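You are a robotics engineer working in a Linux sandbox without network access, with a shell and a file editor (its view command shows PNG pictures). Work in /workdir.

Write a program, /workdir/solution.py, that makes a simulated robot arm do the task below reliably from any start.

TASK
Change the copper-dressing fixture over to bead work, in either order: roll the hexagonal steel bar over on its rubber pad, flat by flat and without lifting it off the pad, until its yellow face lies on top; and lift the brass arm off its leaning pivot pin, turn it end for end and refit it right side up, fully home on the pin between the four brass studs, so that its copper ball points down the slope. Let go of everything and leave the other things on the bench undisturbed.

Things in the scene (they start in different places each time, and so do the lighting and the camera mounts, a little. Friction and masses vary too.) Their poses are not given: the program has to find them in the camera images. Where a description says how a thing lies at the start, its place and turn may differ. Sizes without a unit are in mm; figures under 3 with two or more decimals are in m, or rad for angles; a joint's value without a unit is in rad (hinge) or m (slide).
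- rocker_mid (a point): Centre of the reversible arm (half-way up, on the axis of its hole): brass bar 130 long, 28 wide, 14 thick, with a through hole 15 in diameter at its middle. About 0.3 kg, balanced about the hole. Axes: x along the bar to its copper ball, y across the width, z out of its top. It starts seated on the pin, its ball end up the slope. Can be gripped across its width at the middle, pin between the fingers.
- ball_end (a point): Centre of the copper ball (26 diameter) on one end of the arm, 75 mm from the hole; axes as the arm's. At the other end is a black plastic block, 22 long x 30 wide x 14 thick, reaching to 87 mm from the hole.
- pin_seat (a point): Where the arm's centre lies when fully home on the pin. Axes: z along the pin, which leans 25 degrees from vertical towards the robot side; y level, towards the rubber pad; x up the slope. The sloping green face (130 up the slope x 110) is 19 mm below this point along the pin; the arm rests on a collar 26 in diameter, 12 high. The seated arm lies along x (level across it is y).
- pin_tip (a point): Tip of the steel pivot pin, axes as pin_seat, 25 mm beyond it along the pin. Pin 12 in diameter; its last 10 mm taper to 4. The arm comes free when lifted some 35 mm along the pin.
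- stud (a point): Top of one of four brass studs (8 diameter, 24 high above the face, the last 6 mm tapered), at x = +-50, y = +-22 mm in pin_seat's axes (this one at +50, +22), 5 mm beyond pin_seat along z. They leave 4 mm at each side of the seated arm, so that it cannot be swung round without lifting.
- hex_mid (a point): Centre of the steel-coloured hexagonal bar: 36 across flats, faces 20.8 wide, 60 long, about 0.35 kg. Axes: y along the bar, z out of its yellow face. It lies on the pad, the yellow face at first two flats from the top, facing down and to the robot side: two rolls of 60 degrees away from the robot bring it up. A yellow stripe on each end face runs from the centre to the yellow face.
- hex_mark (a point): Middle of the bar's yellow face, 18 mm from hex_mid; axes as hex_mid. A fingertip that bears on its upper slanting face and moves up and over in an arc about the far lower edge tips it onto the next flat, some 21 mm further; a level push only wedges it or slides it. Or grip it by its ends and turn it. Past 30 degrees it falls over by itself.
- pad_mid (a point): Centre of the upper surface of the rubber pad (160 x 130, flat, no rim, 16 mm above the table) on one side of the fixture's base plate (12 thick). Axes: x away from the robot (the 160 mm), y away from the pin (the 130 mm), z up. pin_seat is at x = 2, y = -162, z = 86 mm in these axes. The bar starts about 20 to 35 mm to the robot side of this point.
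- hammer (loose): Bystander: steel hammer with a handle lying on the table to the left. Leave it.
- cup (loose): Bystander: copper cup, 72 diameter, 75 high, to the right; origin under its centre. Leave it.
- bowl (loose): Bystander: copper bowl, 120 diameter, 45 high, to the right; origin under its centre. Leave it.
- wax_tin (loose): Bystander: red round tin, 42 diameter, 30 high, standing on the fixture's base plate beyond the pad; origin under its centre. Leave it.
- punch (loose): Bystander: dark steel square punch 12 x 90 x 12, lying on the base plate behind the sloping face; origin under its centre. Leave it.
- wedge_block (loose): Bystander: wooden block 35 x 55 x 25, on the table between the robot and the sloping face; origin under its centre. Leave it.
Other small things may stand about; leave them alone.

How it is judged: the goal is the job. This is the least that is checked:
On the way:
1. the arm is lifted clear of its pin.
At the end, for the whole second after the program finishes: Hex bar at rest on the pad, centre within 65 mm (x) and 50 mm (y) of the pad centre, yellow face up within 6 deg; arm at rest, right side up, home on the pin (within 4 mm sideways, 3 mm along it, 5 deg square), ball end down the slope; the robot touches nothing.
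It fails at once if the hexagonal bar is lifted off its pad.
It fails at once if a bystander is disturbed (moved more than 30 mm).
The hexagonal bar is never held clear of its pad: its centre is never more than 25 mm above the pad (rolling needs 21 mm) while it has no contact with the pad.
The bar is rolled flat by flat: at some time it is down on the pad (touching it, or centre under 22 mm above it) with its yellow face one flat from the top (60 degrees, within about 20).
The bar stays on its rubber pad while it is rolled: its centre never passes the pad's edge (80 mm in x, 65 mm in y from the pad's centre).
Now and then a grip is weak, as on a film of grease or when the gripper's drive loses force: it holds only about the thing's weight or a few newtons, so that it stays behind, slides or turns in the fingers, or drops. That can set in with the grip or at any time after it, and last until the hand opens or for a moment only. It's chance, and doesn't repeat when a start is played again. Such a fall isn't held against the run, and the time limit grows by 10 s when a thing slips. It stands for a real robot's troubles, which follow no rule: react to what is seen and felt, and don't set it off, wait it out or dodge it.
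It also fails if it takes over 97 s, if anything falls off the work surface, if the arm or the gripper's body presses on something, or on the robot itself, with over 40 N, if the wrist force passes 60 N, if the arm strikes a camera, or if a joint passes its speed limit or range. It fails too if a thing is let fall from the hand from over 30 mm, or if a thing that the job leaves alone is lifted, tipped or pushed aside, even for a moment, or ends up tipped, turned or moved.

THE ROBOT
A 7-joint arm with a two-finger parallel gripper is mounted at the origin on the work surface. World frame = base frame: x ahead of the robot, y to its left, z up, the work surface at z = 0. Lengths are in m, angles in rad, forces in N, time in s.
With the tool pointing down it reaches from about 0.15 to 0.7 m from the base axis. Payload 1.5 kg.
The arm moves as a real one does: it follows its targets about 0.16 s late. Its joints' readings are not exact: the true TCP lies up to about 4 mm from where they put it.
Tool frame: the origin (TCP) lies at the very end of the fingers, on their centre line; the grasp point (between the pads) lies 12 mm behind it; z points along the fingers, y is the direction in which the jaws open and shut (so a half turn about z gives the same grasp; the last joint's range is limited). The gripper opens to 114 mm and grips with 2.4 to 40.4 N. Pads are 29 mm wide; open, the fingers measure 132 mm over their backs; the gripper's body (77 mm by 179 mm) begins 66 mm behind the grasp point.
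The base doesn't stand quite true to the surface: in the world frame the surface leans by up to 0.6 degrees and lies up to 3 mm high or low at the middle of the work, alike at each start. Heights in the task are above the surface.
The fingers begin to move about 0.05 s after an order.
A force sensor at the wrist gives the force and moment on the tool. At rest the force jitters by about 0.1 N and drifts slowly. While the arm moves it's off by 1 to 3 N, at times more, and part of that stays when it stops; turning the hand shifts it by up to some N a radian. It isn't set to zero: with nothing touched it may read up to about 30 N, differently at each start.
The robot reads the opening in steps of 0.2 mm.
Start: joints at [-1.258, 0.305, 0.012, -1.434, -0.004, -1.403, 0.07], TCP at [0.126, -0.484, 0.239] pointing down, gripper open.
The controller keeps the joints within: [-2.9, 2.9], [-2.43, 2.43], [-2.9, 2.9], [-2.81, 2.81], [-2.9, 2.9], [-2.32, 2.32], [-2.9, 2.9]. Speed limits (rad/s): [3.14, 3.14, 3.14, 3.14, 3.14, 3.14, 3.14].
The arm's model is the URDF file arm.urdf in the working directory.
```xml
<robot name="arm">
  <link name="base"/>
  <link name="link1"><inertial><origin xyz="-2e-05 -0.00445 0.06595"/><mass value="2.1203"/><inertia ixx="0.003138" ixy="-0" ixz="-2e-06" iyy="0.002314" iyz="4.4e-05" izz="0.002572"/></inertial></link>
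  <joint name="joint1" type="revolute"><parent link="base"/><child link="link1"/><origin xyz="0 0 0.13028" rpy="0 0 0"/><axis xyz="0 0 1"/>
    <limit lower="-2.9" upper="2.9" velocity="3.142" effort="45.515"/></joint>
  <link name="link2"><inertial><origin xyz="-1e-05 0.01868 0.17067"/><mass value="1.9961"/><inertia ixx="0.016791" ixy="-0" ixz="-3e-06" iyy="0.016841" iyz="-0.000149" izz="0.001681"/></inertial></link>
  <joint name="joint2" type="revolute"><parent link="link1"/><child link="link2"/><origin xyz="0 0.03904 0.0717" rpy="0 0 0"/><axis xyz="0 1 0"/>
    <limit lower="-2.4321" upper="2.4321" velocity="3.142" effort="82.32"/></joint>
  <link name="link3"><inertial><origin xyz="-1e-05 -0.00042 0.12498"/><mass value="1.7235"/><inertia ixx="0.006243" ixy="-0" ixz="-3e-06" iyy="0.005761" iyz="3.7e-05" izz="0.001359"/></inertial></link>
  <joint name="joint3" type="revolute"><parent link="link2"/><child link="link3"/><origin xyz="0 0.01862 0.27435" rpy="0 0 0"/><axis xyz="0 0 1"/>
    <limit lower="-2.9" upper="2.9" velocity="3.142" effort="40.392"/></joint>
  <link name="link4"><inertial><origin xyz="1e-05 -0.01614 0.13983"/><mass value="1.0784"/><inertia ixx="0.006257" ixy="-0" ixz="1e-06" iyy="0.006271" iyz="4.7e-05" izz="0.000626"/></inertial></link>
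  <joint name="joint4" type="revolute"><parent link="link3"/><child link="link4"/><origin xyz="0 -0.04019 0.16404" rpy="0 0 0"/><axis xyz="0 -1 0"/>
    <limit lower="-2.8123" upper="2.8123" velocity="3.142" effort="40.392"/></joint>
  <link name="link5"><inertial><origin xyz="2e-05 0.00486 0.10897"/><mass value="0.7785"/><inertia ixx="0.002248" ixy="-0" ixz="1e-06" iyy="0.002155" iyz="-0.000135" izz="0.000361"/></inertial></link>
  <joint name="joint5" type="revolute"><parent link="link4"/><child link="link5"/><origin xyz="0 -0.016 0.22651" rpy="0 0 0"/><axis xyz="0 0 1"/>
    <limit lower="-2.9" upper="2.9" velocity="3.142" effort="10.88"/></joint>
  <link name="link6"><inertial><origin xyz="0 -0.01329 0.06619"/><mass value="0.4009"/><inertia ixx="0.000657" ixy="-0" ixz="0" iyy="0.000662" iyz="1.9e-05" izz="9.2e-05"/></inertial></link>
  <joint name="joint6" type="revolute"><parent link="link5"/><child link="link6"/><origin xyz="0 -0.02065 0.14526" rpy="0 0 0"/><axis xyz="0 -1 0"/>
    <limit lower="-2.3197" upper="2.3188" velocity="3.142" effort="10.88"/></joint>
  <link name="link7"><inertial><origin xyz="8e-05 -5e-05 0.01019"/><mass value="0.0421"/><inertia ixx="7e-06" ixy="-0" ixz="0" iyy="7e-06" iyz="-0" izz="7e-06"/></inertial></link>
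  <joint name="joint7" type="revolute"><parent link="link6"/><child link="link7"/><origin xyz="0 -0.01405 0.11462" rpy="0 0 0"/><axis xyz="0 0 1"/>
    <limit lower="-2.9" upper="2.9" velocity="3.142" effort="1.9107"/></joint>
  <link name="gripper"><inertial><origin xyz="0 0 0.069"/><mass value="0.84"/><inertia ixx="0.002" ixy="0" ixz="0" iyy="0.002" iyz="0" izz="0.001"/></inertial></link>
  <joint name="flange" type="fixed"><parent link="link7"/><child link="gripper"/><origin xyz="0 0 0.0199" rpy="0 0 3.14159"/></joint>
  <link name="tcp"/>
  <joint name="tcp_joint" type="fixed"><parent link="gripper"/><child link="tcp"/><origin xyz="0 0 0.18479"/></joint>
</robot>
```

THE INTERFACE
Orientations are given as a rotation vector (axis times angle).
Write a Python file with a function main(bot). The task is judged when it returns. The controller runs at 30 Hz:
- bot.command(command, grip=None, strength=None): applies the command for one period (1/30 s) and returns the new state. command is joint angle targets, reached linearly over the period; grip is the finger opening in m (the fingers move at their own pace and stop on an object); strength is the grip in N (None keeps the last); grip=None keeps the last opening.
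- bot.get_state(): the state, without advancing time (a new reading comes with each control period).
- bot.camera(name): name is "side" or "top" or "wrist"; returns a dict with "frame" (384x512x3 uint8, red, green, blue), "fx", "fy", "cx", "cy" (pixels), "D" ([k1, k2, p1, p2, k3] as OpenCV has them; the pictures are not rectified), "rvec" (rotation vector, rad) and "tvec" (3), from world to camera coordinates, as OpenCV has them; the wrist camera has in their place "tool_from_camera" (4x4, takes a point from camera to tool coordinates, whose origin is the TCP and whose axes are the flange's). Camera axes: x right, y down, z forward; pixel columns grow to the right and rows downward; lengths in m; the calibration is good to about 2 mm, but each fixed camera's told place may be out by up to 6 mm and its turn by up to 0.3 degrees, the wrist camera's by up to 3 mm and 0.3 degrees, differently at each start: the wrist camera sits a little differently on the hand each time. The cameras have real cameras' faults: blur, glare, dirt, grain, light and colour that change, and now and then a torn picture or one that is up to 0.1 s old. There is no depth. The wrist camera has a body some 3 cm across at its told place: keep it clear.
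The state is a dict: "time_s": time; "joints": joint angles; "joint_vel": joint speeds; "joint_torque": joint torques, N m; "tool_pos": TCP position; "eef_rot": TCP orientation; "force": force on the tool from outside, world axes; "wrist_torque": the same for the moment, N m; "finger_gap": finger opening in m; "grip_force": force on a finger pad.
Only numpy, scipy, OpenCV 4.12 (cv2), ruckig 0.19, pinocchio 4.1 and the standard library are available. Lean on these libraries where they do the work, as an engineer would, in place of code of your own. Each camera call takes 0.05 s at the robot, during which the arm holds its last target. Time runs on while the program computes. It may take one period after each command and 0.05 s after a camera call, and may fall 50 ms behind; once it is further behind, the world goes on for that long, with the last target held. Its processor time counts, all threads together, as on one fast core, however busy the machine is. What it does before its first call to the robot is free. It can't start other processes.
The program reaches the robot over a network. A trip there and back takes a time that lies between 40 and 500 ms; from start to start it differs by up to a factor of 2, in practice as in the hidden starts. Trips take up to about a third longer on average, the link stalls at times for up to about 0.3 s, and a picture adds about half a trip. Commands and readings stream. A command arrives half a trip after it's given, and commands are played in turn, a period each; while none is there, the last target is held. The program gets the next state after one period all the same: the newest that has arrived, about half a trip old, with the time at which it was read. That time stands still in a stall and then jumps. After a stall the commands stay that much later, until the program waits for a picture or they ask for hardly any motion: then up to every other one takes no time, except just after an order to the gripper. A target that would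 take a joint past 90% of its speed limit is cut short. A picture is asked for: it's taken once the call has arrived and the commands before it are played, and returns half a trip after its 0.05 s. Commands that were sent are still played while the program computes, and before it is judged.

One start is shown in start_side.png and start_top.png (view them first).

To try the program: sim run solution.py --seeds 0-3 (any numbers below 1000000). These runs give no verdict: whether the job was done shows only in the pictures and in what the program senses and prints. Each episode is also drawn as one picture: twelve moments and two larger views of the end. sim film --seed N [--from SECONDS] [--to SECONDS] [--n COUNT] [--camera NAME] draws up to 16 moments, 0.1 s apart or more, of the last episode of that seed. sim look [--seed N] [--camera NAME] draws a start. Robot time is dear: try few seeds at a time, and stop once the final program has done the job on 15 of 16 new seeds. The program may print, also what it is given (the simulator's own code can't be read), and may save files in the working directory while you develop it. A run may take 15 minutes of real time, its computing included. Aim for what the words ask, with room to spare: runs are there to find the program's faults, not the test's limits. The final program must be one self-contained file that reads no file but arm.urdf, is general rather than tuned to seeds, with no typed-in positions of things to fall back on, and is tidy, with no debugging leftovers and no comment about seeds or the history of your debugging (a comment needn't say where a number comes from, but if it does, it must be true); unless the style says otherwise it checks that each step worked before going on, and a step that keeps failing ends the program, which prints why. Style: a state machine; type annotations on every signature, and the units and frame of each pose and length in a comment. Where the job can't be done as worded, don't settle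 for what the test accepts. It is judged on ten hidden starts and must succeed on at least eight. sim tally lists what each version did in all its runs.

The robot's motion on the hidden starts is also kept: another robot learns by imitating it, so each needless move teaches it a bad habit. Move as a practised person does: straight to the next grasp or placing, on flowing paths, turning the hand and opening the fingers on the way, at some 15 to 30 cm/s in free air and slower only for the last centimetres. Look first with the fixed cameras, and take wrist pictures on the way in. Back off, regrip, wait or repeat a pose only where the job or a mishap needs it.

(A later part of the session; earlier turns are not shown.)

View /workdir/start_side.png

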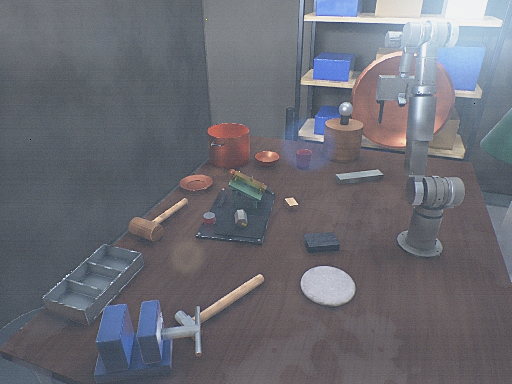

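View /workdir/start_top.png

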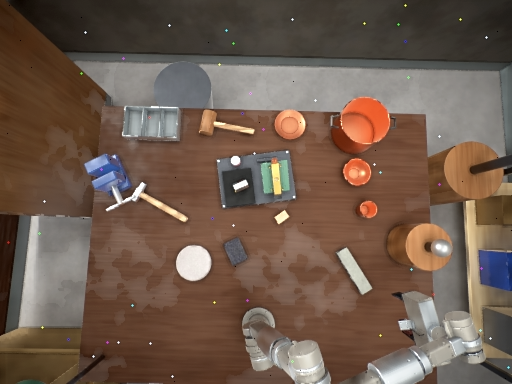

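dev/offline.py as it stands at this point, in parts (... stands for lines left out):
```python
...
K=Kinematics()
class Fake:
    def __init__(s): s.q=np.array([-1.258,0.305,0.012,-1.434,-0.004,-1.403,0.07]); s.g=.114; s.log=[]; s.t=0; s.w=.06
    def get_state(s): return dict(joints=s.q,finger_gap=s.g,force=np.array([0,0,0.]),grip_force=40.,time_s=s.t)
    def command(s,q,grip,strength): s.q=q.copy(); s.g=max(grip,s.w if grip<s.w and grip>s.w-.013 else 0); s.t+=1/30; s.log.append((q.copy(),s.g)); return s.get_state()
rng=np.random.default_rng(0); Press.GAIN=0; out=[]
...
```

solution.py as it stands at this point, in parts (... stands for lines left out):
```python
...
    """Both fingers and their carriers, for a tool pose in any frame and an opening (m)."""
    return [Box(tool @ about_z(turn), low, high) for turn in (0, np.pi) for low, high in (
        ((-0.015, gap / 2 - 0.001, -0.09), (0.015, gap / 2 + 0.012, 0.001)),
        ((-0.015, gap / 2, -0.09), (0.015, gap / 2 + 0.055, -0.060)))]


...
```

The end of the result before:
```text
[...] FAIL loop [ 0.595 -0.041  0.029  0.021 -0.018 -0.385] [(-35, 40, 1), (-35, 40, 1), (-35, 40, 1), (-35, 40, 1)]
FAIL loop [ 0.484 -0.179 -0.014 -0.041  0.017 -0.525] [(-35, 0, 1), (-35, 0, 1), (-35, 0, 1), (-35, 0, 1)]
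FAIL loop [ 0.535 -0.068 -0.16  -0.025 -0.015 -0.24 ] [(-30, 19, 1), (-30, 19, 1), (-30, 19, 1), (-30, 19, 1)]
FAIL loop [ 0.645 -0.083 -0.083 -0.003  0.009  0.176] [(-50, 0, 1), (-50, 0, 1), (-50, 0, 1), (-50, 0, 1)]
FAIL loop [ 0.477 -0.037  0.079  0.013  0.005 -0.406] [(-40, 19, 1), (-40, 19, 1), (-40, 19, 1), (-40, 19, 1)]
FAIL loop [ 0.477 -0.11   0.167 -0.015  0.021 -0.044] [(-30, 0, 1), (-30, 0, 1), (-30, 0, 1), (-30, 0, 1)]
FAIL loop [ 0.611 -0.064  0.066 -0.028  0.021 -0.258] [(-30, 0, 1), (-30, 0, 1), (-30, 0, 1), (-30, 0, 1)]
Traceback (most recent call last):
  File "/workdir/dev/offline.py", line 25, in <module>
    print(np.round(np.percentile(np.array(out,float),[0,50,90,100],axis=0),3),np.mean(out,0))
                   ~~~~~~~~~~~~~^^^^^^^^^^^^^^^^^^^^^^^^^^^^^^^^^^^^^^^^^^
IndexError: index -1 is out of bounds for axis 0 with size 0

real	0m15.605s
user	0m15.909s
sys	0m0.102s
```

```bash
cd /workdir; python - <<'E'
s=open('solution.py').read()
s=s.replace("(0.015, gap / 2 + 0.055, -0.060)))]","(0.015, gap / 2 + 0.038, -0.076)))]")
open('solution.py','w').write(s)
s=open('dev/offline.py').read()
s=s.replace("grip_force=40.","grip_force=40.*(abs(s.g-s.w)<1e-6)")
open('dev/offline.py','w').write(s)
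E
time timeout 600 python -u dev/offline.py 150
```

```text
[ 0.59 -0.12 -0.24 -0.05  0.02  0.45] [(-35, 0, 1), (-40, 0, 1)] [ 0.027  1.984 16.573 16.467  1.043  0.621  2.462  0.844  2.     0.   ] 8.866666666666667 14.7
[ 0.58  0.   -0.01  0.02  0.02 -0.55] [(-40, 25, 1), (-50, 0, 1)] [9.0000e-03 1.9880e+00 3.7686e+01 1.8133e+01 1.1020e+00 8.0700e-01
 2.4940e+00 9.5800e-01 2.0000e+00 1.0000e+00] 12.866666666666667 6.0
[ 0.63 -0.19  0.08 -0.04  0.02  0.05] [(-30, 0, 1), (-35, 0, 1)] [ 0.04   1.987 17.912 16.233  0.595  0.726  2.255  0.722  2.     0.   ] 6.533333333333333 14.5
[ 0.52 -0.08 -0.25 -0.04  0.01  0.16] [(-30, 0, 1), (-30, 0, 1)] [ 0.038  1.998 17.814 16.8    0.481  0.477  2.655  0.91   2.     0.   ] 6.733333333333333 14.933333333333334
[ 0.58 -0.09  0.2   0.03  0.01  0.17] [(-30, 27, 1), (-30, 0, 1)] [1.6000e-02 1.9850e+00 3.1604e+01 1.7067e+01 5.9200e-01 6.7200e-01
 2.2530e+00 7.3000e-01 2.0000e+00 1.0000e+00] 11.733333333333333 5.333333333333333
[ 0.6  -0.09 -0.2   0.01  0.   -0.21] [(-40, 8, 1), (-45, 0, 1)] [8.0000e-03 1.9840e+00 2.7225e+01 1.7267e+01 9.8000e-01 6.1200e-01
 2.4610e+00 7.0900e-01 2.0000e+00 1.0000e+00] 12.133333333333333 5.333333333333333
[ 0.56  0.05  0.17 -0.02  0.   -0.2 ] [(-45, 0, 1), (-55, 0, 1)] [8.0000e-03 1.9830e+00 1.5575e+01 1.7700e+01 1.2280e+00 1.1420e+00
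 2.2670e+00 1.2470e+00 2.0000e+00 0.0000e+00] 8.4 16.0
[ 0.58 -0.11 -0.08  0.02 -0.01  0.14] [(-35, 26, 1), (-40, 0, 1)] [1.3000e-02 1.9850e+00 1.7353e+01 1.7100e+01 1.1370e+00 1.0530e+00
 2.3030e+00 7.5800e-01 2.0000e+00 1.0000e+00] 4.466666666666667 5.333333333333333
[ 0.48  0.03  0.1  -0.03  0.02 -0.49] [(-35, 0, 1), (-45, 0, 1)] [9.0000e-03 1.9820e+00 1.2398e+01 1.7267e+01 1.5180e+00 1.2730e+00
 2.1600e+00 1.4340e+00 2.0000e+00 0.0000e+00] 7.4 15.566666666666666
[ 0.53 -0.16 -0.05  0.01 -0.01 -0.49] [(-30, 34, 1), (-30, 0, 1)] [9.0000e-03 1.9890e+00 1.8241e+01 1.7433e+01 6.1900e-01 7.6600e-01
 2.4470e+00 9.3500e-01 2.0000e+00 1.0000e+00] 12.4 15.666666666666666
[ 0.54 -0.14 -0.22 -0.01 -0.01  0.19] [(-30, 0, 1), (-35, 0, 1)] [1.3000e-02 1.9870e+00 1.5236e+01 1.6300e+01 1.3030e+00 1.1700e+00
 2.2750e+00 7.7600e-01 2.0000e+00 0.0000e+00] 8.6 14.6
[ 0.5   0.06 -0.09 -0.05  0.01  0.47] [(-30, 0, 1), (-30, 0, 1)] [ 0.025  2.    18.024 16.9    0.296  0.387  2.437  0.903  2.     0.   ] 9.133333333333333 15.033333333333333
[ 0.55  0.07 -0.03 -0.02  0.01  0.54] [(-35, 2, 1), (-40, 0, 1)] [1.1000e-02 1.9950e+00 1.9433e+01 1.7300e+01 4.8600e-01 4.1500e-01
 2.5060e+00 7.9600e-01 2.0000e+00 1.0000e+00] 4.8 5.366666666666666
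[ 0.65 -0.07  0.09 -0.01  0.    0.31] [(-40, 4, 1), (-45, 0, 1)] [1.1000e-02 1.9860e+00 1.8636e+01 1.6800e+01 8.3400e-01 8.5700e-01
 2.3660e+00 6.8800e-01 2.0000e+00 1.0000e+00] 9.133333333333333 4.933333333333334
[ 0.54  0.01  0.07  0.02 -0.02  0.25] [(-30, 29, 1), (-30, 0, 1)] [1.0000e-02 1.9840e+00 3.0257e+01 1.7267e+01 1.3130e+00 1.1620e+00
 2.2460e+00 7.1500e-01 2.0000e+00 1.0000e+00] 4.6 5.6
FAIL loop [ 0.645  0.071 -0.253  0.018  0.026  0.503] [(-5, 46, 0), (0, 0, 0), (0, 0, 0), (0, 0, 0)]
[ 0.49  0.07  0.15  0.01 -0.   -0.29] [(-30, 21, 1), (-30, 0, 1)] [9.0000e-03 1.9860e+00 1.7410e+01 1.7633e+01 1.5070e+00 1.2820e+00
 2.1890e+00 1.0120e+00 2.0000e+00 1.0000e+00] 12.533333333333333 5.8
[ 0.62  0.06 -0.14 -0.01 -0.    0.47] [(0, 21, 0), (-50, 0, 1), (-50, 0, 1)] [ 0.026  1.986 17.623 19.8    0.875  0.591  2.309  0.677  3.     1.   ] 5.066666666666666 18.033333333333335
[ 0.61 -0.06  0.17 -0.05  0.02 -0.48] [(-35, 0, 1), (-40, 0, 1)] [1.0000e-02 1.9810e+00 1.7951e+01 1.6833e+01 8.0300e-01 6.8000e-01
 2.3750e+00 1.0690e+00 2.0000e+00 0.0000e+00] 11.666666666666666 15.1
[ 0.53 -0.08  0.18 -0.01 -0.01 -0.28] [(-30, 22, 1), (-30, 0, 1)] [1.4000e-02 1.9930e+00 1.8312e+01 1.7233e+01 6.1100e-01 7.5100e-01
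 2.3370e+00 1.1030e+00 2.0000e+00 1.0000e+00] 12.2 15.433333333333334
[ 0.64 -0.14 -0.2  -0.03  0.    0.06] [(-45, 0, 1), (-50, 0, 1)] [ 0.026  1.995 16.557 16.967  1.235  1.177  2.421  0.715  2.     0.   ] 7.133333333333334 15.2
[ 0.62 -0.04 -0.13 -0.02  0.02  0.14] [(-45, 0, 1), (-50, 0, 1)] [ 0.031  1.996 16.171 17.333  1.364  1.262  2.427  0.731  2.     0.   ] 9.866666666666667 15.566666666666666
[ 0.65 -0.1  -0.01 -0.    0.02 -0.39] [(-45, 0, 1), (-50, 0, 1)] [8.0000e-03 1.9890e+00 1.7066e+01 1.7033e+01 9.7000e-01 9.6900e-01
 2.3740e+00 7.3300e-01 2.0000e+00 0.0000e+00] 11.933333333333334 15.3
[ 0.54  0.05 -0.24  0.01 -0.    0.36] [(-30, 43, 1), (-35, 0, 1)] [1.0000e-02 1.9960e+00 3.1479e+01 1.8133e+01 5.9100e-01 5.3100e-01
 2.1880e+00 6.9500e-01 2.0000e+00 1.0000e+00] 4.933333333333334 6.233333333333333
[ 0.65 -0.16  0.14 -0.05 -0.01 -0.08] [(-45, 0, 1), (-55, 0, 1)] [9.00000e-03 2.81230e+01 8.85112e+02 1.76000e+01 9.83000e-01 9.05000e-01
 2.24200e+00 1.13600e+00 2.00000e+00 0.00000e+00] 8.066666666666666 3.2333333333333334
[ 0.56  0.07  0.1  -0.03 -0.01  0.4 ] [(-30, 0, 1), (-35, 0, 1)] [1.4000e-02 1.9920e+00 1.6277e+01 1.6933e+01 9.6300e-01 4.6900e-01
 2.5660e+00 8.4100e-01 2.0000e+00 0.0000e+00] 4.4 15.066666666666666
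[ 0.64 -0.06 -0.1   0.03 -0.01 -0.35] [(-45, 44, 1), (-50, 0, 1)] [1.5000e-02 1.9950e+00 2.5154e+01 1.8333e+01 1.2810e+00 1.2060e+00
 2.4160e+00 6.9600e-01 2.0000e+00 1.0000e+00] 13.2 6.4
[0.64 0.03 0.05 0.03 0.02 0.27] [(-50, 27, 1), (-55, 0, 1)] [1.8000e-02 1.9940e+00 3.5410e+01 1.8133e+01 1.2570e+00 1.1860e+00
 2.4020e+00 7.3700e-01 2.0000e+00 1.0000e+00] 5.066666666666666 6.366666666666666
[ 0.63 -0.13 -0.2   0.    0.01 -0.37] [(-50, 7, 1), (-55, 0, 1)] [1.0000e-02 1.9950e+00 2.7881e+01 1.7200e+01 1.2400e+00 1.1780e+00
 2.4120e+00 8.2100e-01 2.0000e+00 1.0000e+00] 12.133333333333333 5.5
[ 0.54  0.05 -0.   -0.01 -0.02  0.03] [(-30, 8, 1), (-35, 0, 1)] [9.0000e-03 1.9960e+00 2.8021e+01 1.7367e+01 5.6500e-01 4.1700e-01
 2.6070e+00 8.1300e-01 2.0000e+00 1.0000e+00] 7.733333333333333 5.366666666666666
[ 0.56 -0.18  0.19 -0.01 -0.03  0.3 ] [(-5, 41, 0), (-30, 0, 1), (-30, 0, 1)] [1.0000e-02 1.9880e+00 1.8162e+01 1.8700e+01 5.4100e-01 6.9800e-01
 2.0830e+00 1.0280e+00 3.0000e+00 1.0000e+00] 4.133333333333334 16.933333333333334
[ 0.66 -0.03 -0.11 -0.04  0.01 -0.34] [(-45, 0, 1), (-50, 0, 1)] [1.2000e-02 1.9800e+00 1.7034e+01 1.7133e+01 9.7800e-01 7.2800e-01
 2.4050e+00 7.9800e-01 2.0000e+00 0.0000e+00] 11.933333333333334 15.366666666666667
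[ 0.58 -0.03  0.18 -0.05 -0.    0.27] [(-30, 0, 1), (-30, 0, 1)] [ 0.033  1.984 17.987 16.2    0.678  0.658  2.396  1.005  2.     0.   ] 4.466666666666667 14.466666666666667
[ 0.5  -0.09 -0.23  0.01 -0.02 -0.12] [(-30, 34, 1), (-30, 0, 1)] [1.6000e-02 2.0010e+00 1.6896e+01 1.7667e+01 6.3600e-01 6.2600e-01
 2.7550e+00 9.7100e-01 2.0000e+00 1.0000e+00] 12.466666666666667 5.6
[ 0.63 -0.07  0.16  0.01  0.02 -0.41] [(-40, 9, 1), (-45, 0, 1)] [1.0000e-02 1.9830e+00 3.7907e+01 1.7267e+01 8.0600e-01 7.0100e-01
 2.3690e+00 7.6100e-01 2.0000e+00 1.0000e+00] 12.066666666666666 5.466666666666667
[ 0.47 -0.18  0.14 -0.   -0.   -0.37] [(-45, 13, 1), (-55, 0, 1)] [9.00000e-03 3.82330e+01 1.17476e+03 1.98670e+01 1.45200e+00 2.07800e+00
 2.50700e+00 1.43400e+00 2.00000e+00 1.00000e+00] 14.6 4.133333333333334
[ 0.59 -0.11  0.07 -0.02  0.    0.32] [(-30, 0, 1), (-35, 0, 1)] [1.3000e-02 1.9800e+00 1.7958e+01 1.6333e+01 6.5300e-01 6.7700e-01
 2.3810e+00 7.8900e-01 2.0000e+00 0.0000e+00] 8.8 14.6
[ 0.48 -0.04 -0.17  0.01 -0.    0.54] [(-20, 20, 1), (-30, 0, 1)] [8.000e-03 2.001e+00 1.821e+01 1.730e+01 3.190e-01 2.240e-01 2.735e+00
 8.320e-01 2.000e+00 1.000e+00] 4.466666666666667 15.4
[ 0.5   0.07  0.11 -0.01  0.02  0.11] [(-30, 0, 1), (-30, 0, 1)] [ 0.028  2.    15.881 17.367  0.786  0.488  2.788  0.926  2.     0.   ] 11.733333333333333 15.4
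[ 0.59  0.06 -0.23  0.02 -0.01 -0.19] [(-45, 22, 1), (-50, 0, 1)] [1.1000e-02 1.9910e+00 1.7772e+01 1.7933e+01 9.0300e-01 7.1300e-01
 2.1870e+00 7.4500e-01 2.0000e+00 1.0000e+00] 12.666666666666666 16.133333333333333
[ 0.66  0.02 -0.04 -0.02  0.02 -0.45] [(-50, 0, 1), (-50, 0, 1)] [1.2000e-02 1.9800e+00 1.7067e+01 1.7200e+01 9.6100e-01 8.0800e-01
 2.4040e+00 6.9200e-01 2.0000e+00 0.0000e+00] 12.0 15.433333333333334
[ 0.6   0.02  0.11 -0.03  0.02 -0.3 ] [(-35, 0, 1), (-45, 0, 1)] [8.0000e-03 1.9880e+00 1.6152e+01 1.7033e+01 1.1770e+00 1.0990e+00
 2.3230e+00 9.0500e-01 2.0000e+00 0.0000e+00] 11.933333333333334 15.333333333333334
[ 0.53 -0.08 -0.01 -0.05 -0.01 -0.55] [(-40, 0, 1), (-55, 0, 1)] [9.0000e-03 1.9760e+00 1.6116e+01 1.7033e+01 1.0980e+00 1.4140e+00
 2.4170e+00 1.4340e+00 2.0000e+00 0.0000e+00] 7.133333333333334 15.333333333333334
[ 0.61  0.04 -0.2   0.    0.02  0.53] [(0, 31, 0), (-45, 0, 1), (-50, 0, 1)] [ 0.027  1.988 17.682 20.133  0.877  0.585  2.274  0.737  3.     1.   ] 15.133333333333333 18.366666666666667
[ 0.63 -0.08  0.19  0.03  0.    0.28] [(0, 54, 0), (-30, 0, 1), (-35, 0, 1)] [ 0.02   1.984 17.929 20.     0.618  0.707  2.302  0.721  3.     1.   ] 4.666666666666667 18.266666666666666
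[ 0.64 -0.07  0.14  0.   -0.01  0.29] [(-40, 18, 1), (-45, 0, 1)] [8.0000e-03 1.9840e+00 2.7079e+01 1.7100e+01 7.1300e-01 7.5900e-01
 2.3680e+00 7.0700e-01 2.0000e+00 1.0000e+00] 4.466666666666667 5.2
[ 0.57 -0.17 -0.08 -0.05 -0.   -0.08] [(-30, 0, 1), (-40, 0, 1)] [8.0000e-03 1.9800e+00 1.7538e+01 1.6200e+01 7.9000e-01 7.7400e-01
 2.3550e+00 9.8500e-01 2.0000e+00 0.0000e+00] 11.2 14.466666666666667
[ 0.54 -0.04 -0.2   0.02  0.01  0.36] [(-30, 37, 1), (-35, 0, 1)] [1.0000e-02 1.9950e+00 3.3748e+01 1.7900e+01 5.3800e-01 3.9000e-01
 2.5430e+00 7.0700e-01 2.0000e+00 1.0000e+00] 4.8 5.866666666666666
[ 0.64 -0.04 -0.24  0.01  0.    0.36] [(0, 31, 0), (-50, 0, 1), (-55, 0, 1)] [ 0.027  1.983 17.556 19.933  0.872  0.594  2.372  0.747  3.     1.   ] 14.866666666666667 18.166666666666668
[ 0.57  0.03  0.2  -0.03 -0.02 -0.12] [(-40, 14, 1), (-50, 0, 1)] [8.0000e-03 1.9770e+00 1.8242e+01 1.7833e+01 1.0320e+00 9.5100e-01
 2.3000e+00 1.1630e+00 2.0000e+00 1.0000e+00] 13.0 6.2
[ 0.61 -0.08  0.01 -0.04  0.01 -0.24] [(-30, 0, 1), (-45, 0, 1)] [8.0000e-03 1.9850e+00 1.6740e+01 1.6733e+01 1.0170e+00 9.7600e-01
 2.3320e+00 8.4000e-01 2.0000e+00 0.0000e+00] 7.066666666666666 15.033333333333333
[ 0.5   0.04 -0.   -0.01  0.02 -0.46] [(-40, 0, 1), (-50, 0, 1)] [1.0000e-02 2.0000e+00 1.7764e+01 1.7333e+01 9.5700e-01 9.2700e-01
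 2.7200e+00 1.3800e+00 2.0000e+00 0.0000e+00] 12.066666666666666 15.433333333333334
[ 0.6  -0.11 -0.18  0.   -0.01 -0.19] [(-40, 16, 1), (-45, 0, 1)] [1.0000e-02 1.9930e+00 2.4846e+01 1.7267e+01 1.2970e+00 1.2020e+00
 2.3660e+00 7.5500e-01 2.0000e+00 1.0000e+00] 12.266666666666667 5.466666666666667
[ 0.65 -0.14 -0.02 -0.05 -0.02  0.42] [(0, 40, 0), (-45, 0, 1), (-45, 0, 1)] [ 0.027  1.987 17.388 19.533  0.839  0.869  2.374  0.665  3.     1.   ] 4.4 17.8
[ 0.62 -0.04 -0.16 -0.01 -0.03  0.23] [(-5, 40, 0), (-45, 0, 1), (-45, 0, 1)] [1.2000e-02 1.9830e+00 1.7237e+01 1.9833e+01 8.3800e-01 6.0400e-01
 2.4450e+00 6.6800e-01 3.0000e+00 1.0000e+00] 4.733333333333333 18.066666666666666
[ 0.6  -0.02  0.02 -0.05 -0.01  0.08] [(-30, 0, 1), (-35, 0, 1)] [1.0000e-02 1.9900e+00 1.6056e+01 1.6600e+01 1.2130e+00 1.1300e+00
 2.3320e+00 7.8300e-01 2.0000e+00 0.0000e+00] 6.666666666666667 14.9
[ 0.54  0.08  0.16 -0.04  0.    0.22] [(-30, 0, 1), (-30, 0, 1)] [ 0.035  1.987 14.727 16.7    1.369  1.212  2.26   0.901  2.     0.   ] 9.0 15.0
[ 0.49 -0.11  0.07  0.02 -0.01 -0.29] [(-30, 38, 1), (-30, 0, 1)] [1.6000e-02 1.9980e+00 2.3540e+01 1.7833e+01 5.9700e-01 8.7300e-01
 2.4840e+00 1.1830e+00 2.0000e+00 1.0000e+00] 12.733333333333333 5.633333333333334
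[ 0.62 -0.04 -0.04 -0.03 -0.02 -0.53] [(-50, 17, 1), (-55, 0, 1)] [1.1000e-02 1.9930e+00 3.9766e+01 1.7800e+01 1.2480e+00 1.1730e+00
 2.3790e+00 1.0520e+00 2.0000e+00 1.0000e+00] 12.8 6.0
[ 0.58 -0.15  0.19 -0.05 -0.   -0.12] [(-45, 0, 1), (-50, 0, 1)] [8.0000e-03 1.9870e+00 2.4121e+01 1.5967e+01 5.6200e-01 6.9200e-01
 2.1490e+00 1.4280e+00 2.0000e+00 0.0000e+00] 10.933333333333334 2.5
[ 0.51  0.01  0.04  0.01 -0.02 -0.16] [(-30, 34, 1), (-30, 0, 1)] [1.5000e-02 1.9860e+00 1.9064e+01 1.7733e+01 1.4610e+00 1.2550e+00
 2.2000e+00 9.9500e-01 2.0000e+00 1.0000e+00] 12.733333333333333 5.9
[ 0.56 -0.08 -0.24 -0.04  0.02 -0.37] [(-30, 0, 1), (-40, 0, 1)] [1.0000e-02 1.9910e+00 1.7608e+01 1.6800e+01 7.3500e-01 5.7400e-01
 2.5420e+00 9.6900e-01 2.0000e+00 0.0000e+00] 11.533333333333333 15.0
[ 0.63  0.03 -0.08 -0.02  0.02  0.2 ] [(-50, 0, 1), (-55, 0, 1)] [2.600000e-02 5.068200e+01 1.538965e+03 1.986700e+01 1.450000e+00
 2.441000e+00 2.671000e+00 7.160000e-01 2.000000e+00 0.000000e+00] 12.0 4.966666666666667
[ 0.63  0.01  0.06  0.02  0.02 -0.35] [(-45, 24, 1), (-50, 0, 1)] [1.6000e-02 1.9920e+00 3.2731e+01 1.8033e+01 1.2090e+00 1.1430e+00
 2.3700e+00 7.6000e-01 2.0000e+00 1.0000e+00] 12.933333333333334 6.166666666666667
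[ 0.61 -0.18 -0.06 -0.02 -0.02  0.48] [(0, 26, 0), (-35, 0, 1), (-40, 0, 1)] [ 0.022  1.983 17.513 19.033  0.784  0.804  2.359  0.735  3.     1.   ] 4.333333333333333 17.3
[ 0.48 -0.2  -0.11  0.03 -0.01  0.36] [(0, 59, 0), (-30, 0, 1), (-30, 0, 1)] [9.0000e-03 1.9960e+00 1.8367e+01 1.9267e+01 5.1500e-01 4.8500e-01
 2.4560e+00 1.1510e+00 3.0000e+00 1.0000e+00] 4.133333333333334 17.466666666666665
[ 0.49 -0.04  0.18  0.01  0.03  0.08] [(-30, 0, 1), (-30, 0, 1)] [1.2000e-02 1.9980e+00 1.8392e+01 1.6567e+01 4.3100e-01 3.7500e-01
 2.5800e+00 1.0810e+00 2.0000e+00 0.0000e+00] 11.133333333333333 14.733333333333333
[ 0.66  0.03  0.1   0.02  0.01 -0.16] [(-50, 23, 1), (-55, 0, 1)] [2.0000e-02 1.9940e+00 2.9919e+01 1.8167e+01 1.1660e+00 1.1250e+00
 2.4080e+00 6.8600e-01 2.0000e+00 1.0000e+00] 13.066666666666666 6.5
[ 0.57 -0.14  0.1  -0.04  0.    0.04] [(-30, 0, 1), (-30, 0, 1)] [ 0.024  1.986 18.145 15.967  0.596  0.656  2.285  0.998  2.     0.   ] 11.066666666666666 14.2
[ 0.59  0.01 -0.21 -0.   -0.    0.13] [(-45, 7, 1), (-50, 0, 1)] [1.4000e-02 1.9890e+00 2.2817e+01 1.7567e+01 9.0000e-01 8.1900e-01
 2.3250e+00 7.5500e-01 2.0000e+00 1.0000e+00] 10.0 5.766666666666667
[ 0.6  -0.04  0.08 -0.01 -0.   -0.23] [(-30, 9, 1), (-35, 0, 1)] [1.000e-02 1.983e+00 2.688e+01 1.710e+01 1.030e+00 9.720e-01 2.318e+00
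 6.960e-01 2.000e+00 1.000e+00] 12.2 5.233333333333333
[ 0.51 -0.01  0.06 -0.04  0.03  0.19] [(-30, 0, 1), (-30, 0, 1)] [ 0.038  1.977 14.098 16.7    1.383  1.183  2.181  1.077  2.     0.   ] 11.4 15.0
[ 0.57  0.04 -0.04 -0.01 -0.01 -0.38] [(-30, 19, 1), (-35, 0, 1)] [1.2000e-02 1.9920e+00 1.7617e+01 1.7700e+01 6.4400e-01 6.4600e-01
 2.5480e+00 7.4700e-01 2.0000e+00 1.0000e+00] 12.6 15.9
[ 0.6   0.04  0.05 -0.02  0.    0.07] [(-40, 0, 1), (-40, 0, 1)] [ 0.026  1.993 15.845 17.133  1.316  1.213  2.363  0.681  2.     0.   ] 7.4 15.4
[ 0.65 -0.09 -0.18  0.02  0.02 -0.5 ] [(-55, 11, 1), (-55, 0, 1)] [8.0000e-03 1.9800e+00 3.2223e+01 1.7567e+01 1.0320e+00 8.1900e-01
 2.4040e+00 6.7200e-01 2.0000e+00 1.0000e+00] 12.333333333333334 5.766666666666667
[ 0.5  -0.02  0.1  -0.   -0.02 -0.42] [(-30, 26, 1), (-30, 0, 1)] [1.0000e-02 1.9790e+00 2.2397e+01 1.7633e+01 1.1920e+00 1.1200e+00
 2.2340e+00 1.1170e+00 2.0000e+00 1.0000e+00] 12.733333333333333 5.6
[ 0.56  0.03 -0.16 -0.05  0.   -0.34] [(-40, 0, 1), (-45, 0, 1)] [9.0000e-03 1.9940e+00 1.7946e+01 1.7000e+01 8.4200e-01 7.8600e-01
 2.3890e+00 1.1450e+00 2.0000e+00 0.0000e+00] 11.866666666666667 15.2
[ 0.47  0.02  0.12 -0.02 -0.01 -0.25] [(-30, 16, 1), (-30, 0, 1)] [1.5000e-02 1.9740e+00 4.5576e+01 1.7500e+01 1.4660e+00 1.4530e+00
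 2.1110e+00 1.1970e+00 2.0000e+00 1.0000e+00] 12.666666666666666 5.433333333333334
[ 0.53 -0.04 -0.02 -0.02  0.01  0.19] [(-30, 0, 1), (-30, 0, 1)] [ 0.03   1.983 14.66  16.4    1.338  1.174  2.231  0.895  2.     0.   ] 8.866666666666667 14.733333333333333
[ 0.57 -0.09  0.03 -0.   -0.01 -0.22] [(-30, 14, 1), (-30, 0, 1)] [8.0000e-03 1.9790e+00 1.7155e+01 1.6933e+01 8.9500e-01 8.3300e-01
 2.3350e+00 7.2100e-01 2.0000e+00 1.0000e+00] 11.933333333333334 15.2
[ 0.57 -0.03  0.02 -0.02  0.    0.53] [(-30, 0, 1), (-30, 0, 1)] [1.3000e-02 1.9850e+00 1.5665e+01 1.6433e+01 1.2310e+00 1.1170e+00
 2.2820e+00 7.3800e-01 2.0000e+00 0.0000e+00] 8.666666666666666 14.733333333333333
[ 0.55  0.04 -0.22  0.02  0.02 -0.26] [(-35, 12, 1), (-40, 0, 1)] [9.0000e-03 1.9960e+00 1.8492e+01 1.7533e+01 6.6400e-01 5.9400e-01
 2.2710e+00 7.3600e-01 2.0000e+00 1.0000e+00] 12.133333333333333 5.666666666666667
[ 0.46 -0.06 -0.18  0.03  0.02  0.51] [(-30, 27, 1), (-30, 0, 1)] [1.0000e-02 1.9880e+00 3.1253e+01 1.7133e+01 1.6100e+00 1.3360e+00
 2.1720e+00 1.0000e+00 2.0000e+00 1.0000e+00] 11.733333333333333 5.433333333333334
[ 0.58 -0.06  0.12  0.   -0.01  0.48] [(-25, 17, 1), (-30, 0, 1)] [8.0000e-03 1.9810e+00 2.0016e+01 1.6967e+01 7.6500e-01 7.3400e-01
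 2.3670e+00 6.8400e-01 2.0000e+00 1.0000e+00] 4.4 5.1
[ 0.55  0.02 -0.03 -0.04 -0.01  0.08] [(-30, 0, 1), (-30, 0, 1)] [1.2000e-02 1.9950e+00 1.6799e+01 1.6933e+01 7.5800e-01 4.3600e-01
 2.6150e+00 8.3900e-01 2.0000e+00 0.0000e+00] 7.066666666666666 15.1
[ 0.49 -0.2  -0.06  0.01  0.01 -0.19] [(-30, 9, 1), (-30, 0, 1)] [1.300e-02 1.995e+00 1.833e+01 1.650e+01 5.220e-01 5.310e-01 2.372e+00
 1.030e+00 2.000e+00 1.000e+00] 11.333333333333334 14.7
[ 0.6  -0.06  0.2   0.01  0.02 -0.26] [(-30, 9, 1), (-35, 0, 1)] [1.4000e-02 1.9830e+00 2.6891e+01 1.7067e+01 6.2000e-01 6.8200e-01
 2.3150e+00 6.9600e-01 2.0000e+00 1.0000e+00] 11.8 5.166666666666667
[ 0.49 -0.14 -0.06 -0.01 -0.02  0.31] [(-30, 0, 1), (-30, 0, 1)] [1.1000e-02 1.9960e+00 1.8172e+01 1.5967e+01 5.8000e-01 5.5300e-01
 2.5430e+00 1.1310e+00 2.0000e+00 0.0000e+00] 4.133333333333334 14.166666666666666
[ 0.63 -0.11 -0.03 -0.    0.01 -0.39] [(-40, 5, 1), (-55, 0, 1)] [8.000e-03 1.987e+00 3.722e+01 1.710e+01 9.650e-01 9.550e-01 2.358e+00
 7.380e-01 2.000e+00 1.000e+00] 7.466666666666667 5.266666666666667
[ 0.52  0.    0.    0.02 -0.   -0.1 ] [(-30, 24, 1), (-30, 0, 1)] [1.7000e-02 1.9880e+00 2.9091e+01 1.7467e+01 1.4690e+00 1.2710e+00
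 2.2310e+00 8.5500e-01 2.0000e+00 1.0000e+00] 12.4 5.666666666666667
[ 0.52 -0.14  0.04 -0.03  0.02 -0.25] [(-30, 0, 1), (-35, 0, 1)] [1.0000e-02 1.9920e+00 1.8320e+01 1.6833e+01 6.5800e-01 9.7500e-01
 2.3920e+00 1.1930e+00 2.0000e+00 0.0000e+00] 11.533333333333333 15.033333333333333
[ 0.59 -0.04  0.03  0.02 -0.02 -0.39] [(-35, 40, 1), (-40, 0, 1)] [1.2000e-02 1.9860e+00 1.8131e+01 1.8000e+01 1.1320e+00 1.0560e+00
 2.3120e+00 7.8700e-01 2.0000e+00 1.0000e+00] 13.066666666666666 6.1
[ 0.48 -0.18 -0.01 -0.04  0.02 -0.53] [(-35, 0, 1), (-40, 0, 1)] [8.0000e-03 1.9960e+00 1.8321e+01 1.6933e+01 9.2500e-01 1.6350e+00
 2.3940e+00 1.4340e+00 2.0000e+00 0.0000e+00] 11.666666666666666 15.1
[ 0.53 -0.07 -0.16 -0.02 -0.01 -0.24] [(-30, 19, 1), (-30, 0, 1)] [1.4000e-02 1.9970e+00 2.2184e+01 1.7367e+01 8.8400e-01 7.1800e-01
 2.6500e+00 8.4200e-01 2.0000e+00 1.0000e+00] 12.2 5.333333333333333
[ 0.65 -0.08 -0.08 -0.    0.01  0.18] [(-50, 0, 1), (-55, 0, 1)] [1.7000e-02 1.9930e+00 1.6606e+01 1.7700e+01 1.1720e+00 1.1270e+00
 2.3980e+00 7.6500e-01 2.0000e+00 0.0000e+00] 9.933333333333334 15.966666666666667
FAIL a move would take a joint out of its range [ 0.477 -0.037  0.079  0.013  0.005 -0.406] [(-40, 19, 1), (-55, 0, 1)]
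[ 0.48 -0.11  0.17 -0.01  0.02 -0.04] [(-30, 0, 1), (-30, 0, 1)] [ 0.032  1.999 18.194 17.367  0.751  1.094  2.337  1.298  2.     0.   ] 12.0 15.5
[ 0.61 -0.06  0.07 -0.03  0.02 -0.26] [(-30, 0, 1), (-35, 0, 1)] [1.1000e-02 1.9830e+00 1.7061e+01 1.6833e+01 9.2500e-01 8.9900e-01
 2.3370e+00 7.3000e-01 2.0000e+00 0.0000e+00] 11.533333333333333 15.1
[ 0.48 -0.01 -0.26 -0.04 -0.   -0.13] [(-50, 0, 1), (-55, 0, 1)] [1.0000e-02 2.0010e+00 1.7834e+01 1.7967e+01 1.1420e+00 1.0160e+00
 2.4260e+00 1.4340e+00 2.0000e+00 0.0000e+00] 12.8 16.066666666666666
[ 0.48 -0.08  0.03 -0.02  0.01 -0.3 ] [(-40, 0, 1), (-55, 0, 1)] [8.0000e-03 1.9950e+00 1.6616e+01 1.7767e+01 1.2090e+00 1.0080e+00
 2.4310e+00 1.4340e+00 2.0000e+00 0.0000e+00] 8.133333333333333 15.966666666666667
[ 0.49  0.01  0.05 -0.02 -0.02  0.18] [(-30, 0, 1), (-30, 0, 1)] [9.0000e-03 1.9830e+00 1.2866e+01 1.6600e+01 1.4940e+00 1.2640e+00
 2.1630e+00 1.0900e+00 2.0000e+00 0.0000e+00] 6.733333333333333 14.9
[ 0.61 -0.15  0.06 -0.02  0.02  0.28] [(-30, 0, 1), (-35, 0, 1)] [ 0.033  1.983 17.932 16.333  0.624  0.701  2.319  0.753  2.     0.   ] 8.6 14.6
[ 0.51  0.06 -0.25 -0.04 -0.01  0.26] [(-30, 0, 1), (-30, 0, 1)] [ 0.018  1.998 17.959 17.2    0.449  0.516  2.155  0.775  2.     0.   ] 4.933333333333334 15.333333333333334
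[ 0.57 -0.07 -0.16  0.01 -0.02 -0.28] [(-30, 35, 1), (-35, 0, 1)] [1.3000e-02 1.9910e+00 2.8939e+01 1.7867e+01 9.7800e-01 5.4700e-01
 2.5440e+00 7.3300e-01 2.0000e+00 1.0000e+00] 12.666666666666666 5.766666666666667
[ 0.62 -0.07  0.14 -0.    0.02 -0.34] [(-40, 0, 1), (-55, 0, 1)] [9.0000e-03 1.9820e+00 1.7908e+01 1.7033e+01 8.6300e-01 6.9100e-01
 2.3730e+00 8.9000e-01 2.0000e+00 0.0000e+00] 7.333333333333333 15.3
[ 0.52 -0.09 -0.03 -0.01  0.02 -0.36] [(-40, 0, 1), (-50, 0, 1)] [9.0000e-03 1.9770e+00 1.6059e+01 1.7133e+01 1.1050e+00 9.4900e-01
 2.2720e+00 1.2890e+00 2.0000e+00 0.0000e+00] 12.133333333333333 15.433333333333334
[ 0.63  0.05 -0.23 -0.05 -0.01 -0.11] [(-45, 0, 1), (-55, 0, 1)] [1.1000e-02 1.9870e+00 1.7612e+01 1.7267e+01 1.0050e+00 7.6200e-01
 2.2070e+00 8.4900e-01 2.0000e+00 0.0000e+00] 7.733333333333333 15.5
[ 0.65 -0.18  0.1  -0.01 -0.02 -0.15] [(-40, 24, 1), (-45, 0, 1)] [1.6000e-02 1.9880e+00 3.5543e+01 1.6900e+01 5.9100e-01 7.3000e-01
 2.2700e+00 8.0200e-01 2.0000e+00 1.0000e+00] 12.066666666666666 5.133333333333334
[ 0.54 -0.13 -0.12 -0.02  0.02 -0.05] [(-30, 0, 1), (-30, 0, 1)] [ 0.036  1.978 15.872 16.5    1.158  1.031  2.266  0.822  2.     0.   ] 11.2 14.8
[ 0.65 -0.19 -0.23 -0.05  0.01 -0.31] [(-40, 0, 1), (-45, 0, 1)] [1.1000e-02 1.9940e+00 1.6939e+01 1.6700e+01 1.1290e+00 1.1060e+00
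 2.4300e+00 6.8600e-01 2.0000e+00 0.0000e+00] 11.533333333333333 14.933333333333334
[ 0.58  0.02 -0.11 -0.03  0.01 -0.03] [(-35, 0, 1), (-35, 0, 1)] [ 0.025  1.991 17.883 17.2    0.642  0.548  2.483  0.687  2.     0.   ] 12.133333333333333 15.4
[ 0.49 -0.18  0.08  0.02  0.02  0.01] [(-30, 11, 1), (-30, 0, 1)] [1.4000e-02 1.9960e+00 2.2272e+01 1.6300e+01 4.7000e-01 5.6000e-01
 2.2250e+00 1.1290e+00 2.0000e+00 1.0000e+00] 10.933333333333334 4.666666666666667
[ 0.49 -0.14 -0.05  0.02  0.01 -0.25] [(-30, 11, 1), (-35, 0, 1)] [1.0000e-02 1.9960e+00 3.2157e+01 1.6967e+01 6.1800e-01 6.6400e-01
 2.5330e+00 1.0990e+00 2.0000e+00 1.0000e+00] 11.666666666666666 4.966666666666667
[ 0.61 -0.08  0.19 -0.02  0.02 -0.53] [(-40, 0, 1), (-50, 0, 1)] [1.100e-02 1.983e+00 1.799e+01 1.700e+01 9.490e-01 7.360e-01 2.298e+00
 1.092e+00 2.000e+00 0.000e+00] 7.466666666666667 15.266666666666667
[ 0.6  -0.09 -0.03 -0.04  0.02 -0.33] [(-30, 0, 1), (-35, 0, 1)] [8.0000e-03 1.9860e+00 1.6535e+01 1.6733e+01 1.0750e+00 1.0190e+00
 2.3260e+00 8.0400e-01 2.0000e+00 0.0000e+00] 11.533333333333333 15.033333333333333
[ 0.57 -0.03  0.13 -0.02  0.02  0.03] [(-30, 0, 1), (-30, 0, 1)] [ 0.033  1.98  17.245 16.6    0.873  0.807  2.342  0.744  2.     0.   ] 11.266666666666667 14.866666666666667
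[ 0.65  0.    0.16  0.03  0.02 -0.42] [(-45, 25, 1), (-50, 0, 1)] [1.3000e-02 1.9880e+00 3.6956e+01 1.8033e+01 9.3400e-01 9.3600e-01
 2.3640e+00 7.1000e-01 2.0000e+00 1.0000e+00] 12.866666666666667 6.166666666666667
[ 0.48 -0.03 -0.14 -0.02 -0.02  0.29] [(-30, 0, 1), (-30, 0, 1)] [1.2000e-02 2.0010e+00 1.7620e+01 1.6667e+01 3.3900e-01 4.0400e-01
 2.7500e+00 1.0490e+00 2.0000e+00 0.0000e+00] 4.266666666666667 14.766666666666667
[ 0.63 -0.16 -0.02 -0.02  0.02 -0.04] [(-40, 0, 1), (-45, 0, 1)] [ 0.029  1.985 17.602 16.567  0.744  0.787  2.368  0.761  2.     0.   ] 11.666666666666666 14.833333333333334
[ 0.61 -0.04  0.19 -0.02  0.03 -0.09] [(-30, 0, 1), (-35, 0, 1)] [ 0.034  1.981 17.98  16.733  0.642  0.673  2.377  0.768  2.     0.   ] 11.8 15.0
[ 0.5   0.02 -0.14 -0.01  0.01 -0.33] [(-30, 9, 1), (-30, 0, 1)] [1.0000e-02 2.0000e+00 3.0042e+01 1.7300e+01 5.2400e-01 7.2900e-01
 2.5370e+00 9.9000e-01 2.0000e+00 1.0000e+00] 12.133333333333333 5.4
[ 0.47  0.08  0.12 -0.04  0.02 -0.27] [(-30, 0, 1), (-35, 0, 1)] [9.0000e-03 1.9890e+00 1.2126e+01 1.7300e+01 1.6040e+00 1.3370e+00
 2.1890e+00 1.3330e+00 2.0000e+00 0.0000e+00] 11.933333333333334 15.633333333333333
[ 0.51  0.02  0.09  0.02 -0.02  0.27] [(-30, 13, 1), (-30, 0, 1)] [9.0000e-03 1.9800e+00 2.9550e+01 1.6767e+01 1.3970e+00 1.2010e+00
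 2.1900e+00 8.8300e-01 2.0000e+00 1.0000e+00] 4.133333333333334 5.166666666666667
[ 0.55 -0.11  0.08  0.02 -0.01 -0.38] [(-30, 35, 1), (-30, 0, 1)] [1.3000e-02 1.9870e+00 2.1851e+01 1.7467e+01 6.1000e-01 6.1000e-01
 2.3850e+00 8.8100e-01 2.0000e+00 1.0000e+00] 12.466666666666667 5.633333333333334
FAIL there is no room to grip the bar [ 0.658  0.057 -0.127  0.014 -0.022  0.454] []
[ 0.61 -0.14 -0.12 -0.   -0.01  0.26] [(-40, 14, 1), (-45, 0, 1)] [1.4000e-02 1.9890e+00 1.8011e+01 1.6800e+01 1.0690e+00 1.0310e+00
 2.3510e+00 7.0400e-01 2.0000e+00 1.0000e+00] 4.333333333333333 5.0
[ 0.58 -0.14  0.02 -0.05 -0.02 -0.37] [(-45, 11, 1), (-50, 0, 1)] [1.100e-02 1.982e+00 3.487e+01 1.800e+01 1.236e+00 1.239e+00 2.376e+00
 1.204e+00 2.000e+00 1.000e+00] 13.133333333333333 6.266666666666667
[ 0.53 -0.2   0.17 -0.03 -0.01 -0.14] [(-30, 12, 1), (-30, 0, 1)] [8.000e-03 1.991e+00 3.223e+01 1.600e+01 5.140e-01 6.740e-01 2.049e+00
 1.175e+00 2.000e+00 1.000e+00] 11.066666666666666 4.466666666666667
[ 0.65 -0.1  -0.06 -0.03  0.03 -0.15] [(-45, 0, 1), (-50, 0, 1)] [ 0.03   1.991 16.823 17.033  1.075  1.052  2.384  0.782  2.     0.   ] 11.933333333333334 15.3
[ 0.48 -0.02  0.07 -0.02 -0.02 -0.1 ] [(-30, 13, 1), (-30, 0, 1)] [9.0000e-03 2.0110e+00 2.8023e+01 1.7700e+01 1.4210e+00 1.7200e+00
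 2.1200e+00 1.1990e+00 2.0000e+00 1.0000e+00] 12.866666666666667 5.366666666666666
[ 0.55  0.08  0.13 -0.   -0.02  0.21] [(-30, 0, 1), (-35, 0, 1)] [1.1000e-02 1.9900e+00 1.4851e+01 1.6933e+01 1.3940e+00 1.2410e+00
 2.2890e+00 7.5500e-01 2.0000e+00 0.0000e+00] 9.2 15.233333333333333
[ 0.61 -0.18 -0.09 -0.03  0.    0.17] [(-35, 0, 1), (-40, 0, 1)] [ 0.025  1.984 17.369 16.3    0.835  0.846  2.356  0.732  2.     0.   ] 8.6 14.566666666666666
FAIL a move would take a joint out of its range [ 0.496 -0.068  0.196 -0.054 -0.007 -0.182] []
[ 0.54  0.04 -0.06  0.02  0.   -0.08] [(-30, 23, 1), (-35, 0, 1)] [2.1000e-02 1.9960e+00 2.8866e+01 1.7867e+01 5.9500e-01 4.6200e-01
 2.5470e+00 7.2800e-01 2.0000e+00 1.0000e+00] 12.666666666666666 5.8
[ 0.51  0.03  0.04 -0.04 -0.02 -0.41] [(-45, 8, 1), (-55, 0, 1)] [9.0000e-03 1.9890e+00 2.1921e+01 1.7967e+01 1.4980e+00 1.2900e+00
 2.2340e+00 1.4340e+00 2.0000e+00 1.0000e+00] 8.266666666666667 6.033333333333333
[ 0.64 -0.09  0.12  0.02 -0.01 -0.51] [(-40, 39, 1), (-45, 0, 1)] [9.0000e-03 1.9840e+00 2.4638e+01 1.8133e+01 7.4900e-01 7.3500e-01
 2.3710e+00 7.5500e-01 2.0000e+00 1.0000e+00] 12.933333333333334 6.133333333333334
[ 0.5   0.02 -0.25 -0.01 -0.02  0.29] [(-30, 0, 1), (-30, 0, 1)] [1.1000e-02 2.0000e+00 1.7867e+01 1.7033e+01 3.7200e-01 4.3500e-01
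 2.3130e+00 7.8300e-01 2.0000e+00 0.0000e+00] 4.4 15.133333333333333
[ 0.56 -0.05 -0.13 -0.02 -0.02  0.34] [(0, 36, 0), (-30, 0, 1), (-35, 0, 1)] [1.2000e-02 1.9930e+00 1.6378e+01 1.9567e+01 8.9900e-01 4.4100e-01
 2.5850e+00 8.1700e-01 3.0000e+00 1.0000e+00] 4.533333333333333 17.733333333333334
[ 0.64  0.01 -0.03  0.02 -0.03  0.18] [(-10, 56, 0), (-45, 0, 1), (-50, 0, 1)] [8.0000e-03 1.9960e+00 1.6429e+01 2.0300e+01 1.3330e+00 1.2470e+00
 2.4460e+00 7.0100e-01 3.0000e+00 1.0000e+00] 4.933333333333334 18.533333333333335
[ 0.61 -0.11  0.13 -0.05  0.01 -0.22] [(-35, 0, 1), (-45, 0, 1)] [8.0000e-03 1.9830e+00 1.7957e+01 1.6533e+01 7.1000e-01 6.9700e-01
 2.3110e+00 1.0750e+00 2.0000e+00 0.0000e+00] 7.0 14.8
[ 0.59 -0.13 -0.16 -0.   -0.   -0.34] [(-40, 13, 1), (-50, 0, 1)] [8.0000e-03 1.9900e+00 2.9126e+01 1.7133e+01 1.2160e+00 1.1300e+00
 2.3260e+00 9.3400e-01 2.0000e+00 1.0000e+00] 12.266666666666667 5.4
[ 0.64  0.05 -0.01  0.01 -0.    0.33] [(0, 33, 0), (-45, 0, 1), (-50, 0, 1)] [ 0.023  1.981 17.162 20.133  0.887  0.66   2.421  0.695  3.     1.   ] 5.066666666666666 18.366666666666667
[ 0.63  0.01 -0.15 -0.05  0.01 -0.1 ] [(-40, 0, 1), (-45, 0, 1)] [1.7000e-02 1.9840e+00 1.7600e+01 1.7233e+01 8.1700e-01 6.4600e-01
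 2.3970e+00 7.6200e-01 2.0000e+00 0.0000e+00] 12.0 15.466666666666667
[ 0.64  0.04 -0.01 -0.02  0.01  0.23] [(-50, 0, 1), (-50, 0, 1)] [2.10000e-02 5.69670e+01 1.73416e+03 2.00670e+01 1.37600e+00 2.55200e+00
 2.62700e+00 6.41000e-01 2.00000e+00 0.00000e+00] 12.533333333333333 5.1
[ 0.6   0.04  0.01 -0.01  0.    0.43] [(-40, 8, 1), (-45, 0, 1)] [9.0000e-03 1.9950e+00 2.3361e+01 1.7267e+01 1.3890e+00 1.2660e+00
 2.3860e+00 7.4400e-01 2.0000e+00 1.0000e+00] 4.8 5.5
[ 0.53  0.04 -0.03 -0.05 -0.   -0.23] [(-45, 0, 1), (-50, 0, 1)] [1.1000e-02 1.9970e+00 1.7828e+01 1.7733e+01 1.0860e+00 9.4100e-01
 2.6320e+00 1.3370e+00 2.0000e+00 0.0000e+00] 12.533333333333333 15.866666666666667
[ 0.57  0.04 -0.18 -0.01  0.    0.3 ] [(-40, 0, 1), (-45, 0, 1)] [9.0000e-03 1.9930e+00 1.7909e+01 1.7333e+01 7.2000e-01 6.0900e-01
 2.3240e+00 7.5100e-01 2.0000e+00 0.0000e+00] 9.533333333333333 15.533333333333333
[[8.00000e-03 1.97400e+00 1.14700e+01 1.59670e+01 2.96000e-01 2.24000e-01
  2.04900e+00 6.41000e-01 2.00000e+00 0.00000e+00]
 [1.10000e-02 1.98800e+00 1.79590e+01 1.72000e+01 9.30000e-01 8.19000e-01
  2.36700e+00 8.19000e-01 2.00000e+00 1.00000e+00]
 [2.80000e-02 1.99900e+00 3.24800e+01 1.85170e+01 1.40900e+00 1.27200e+00
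  2.55700e+00 1.22500e+00 2.00000e+00 1.00000e+00]
 [4.00000e-02 5.69670e+01 1.73416e+03 2.03000e+01 1.61000e+00 2.55200e+00
  2.78800e+00 1.43400e+00 3.00000e+00 1.00000e+00]] [1.49730101e-02 3.12618787e+00 5.68841265e+01 1.74082192e+01
 9.53419528e-01 9.02793062e-01 2.37104762e+00 9.08952132e-01
 2.08219178e+00 5.06849315e-01]

real	0m34.931s
user	0m35.402s
sys	0m0.086s
```

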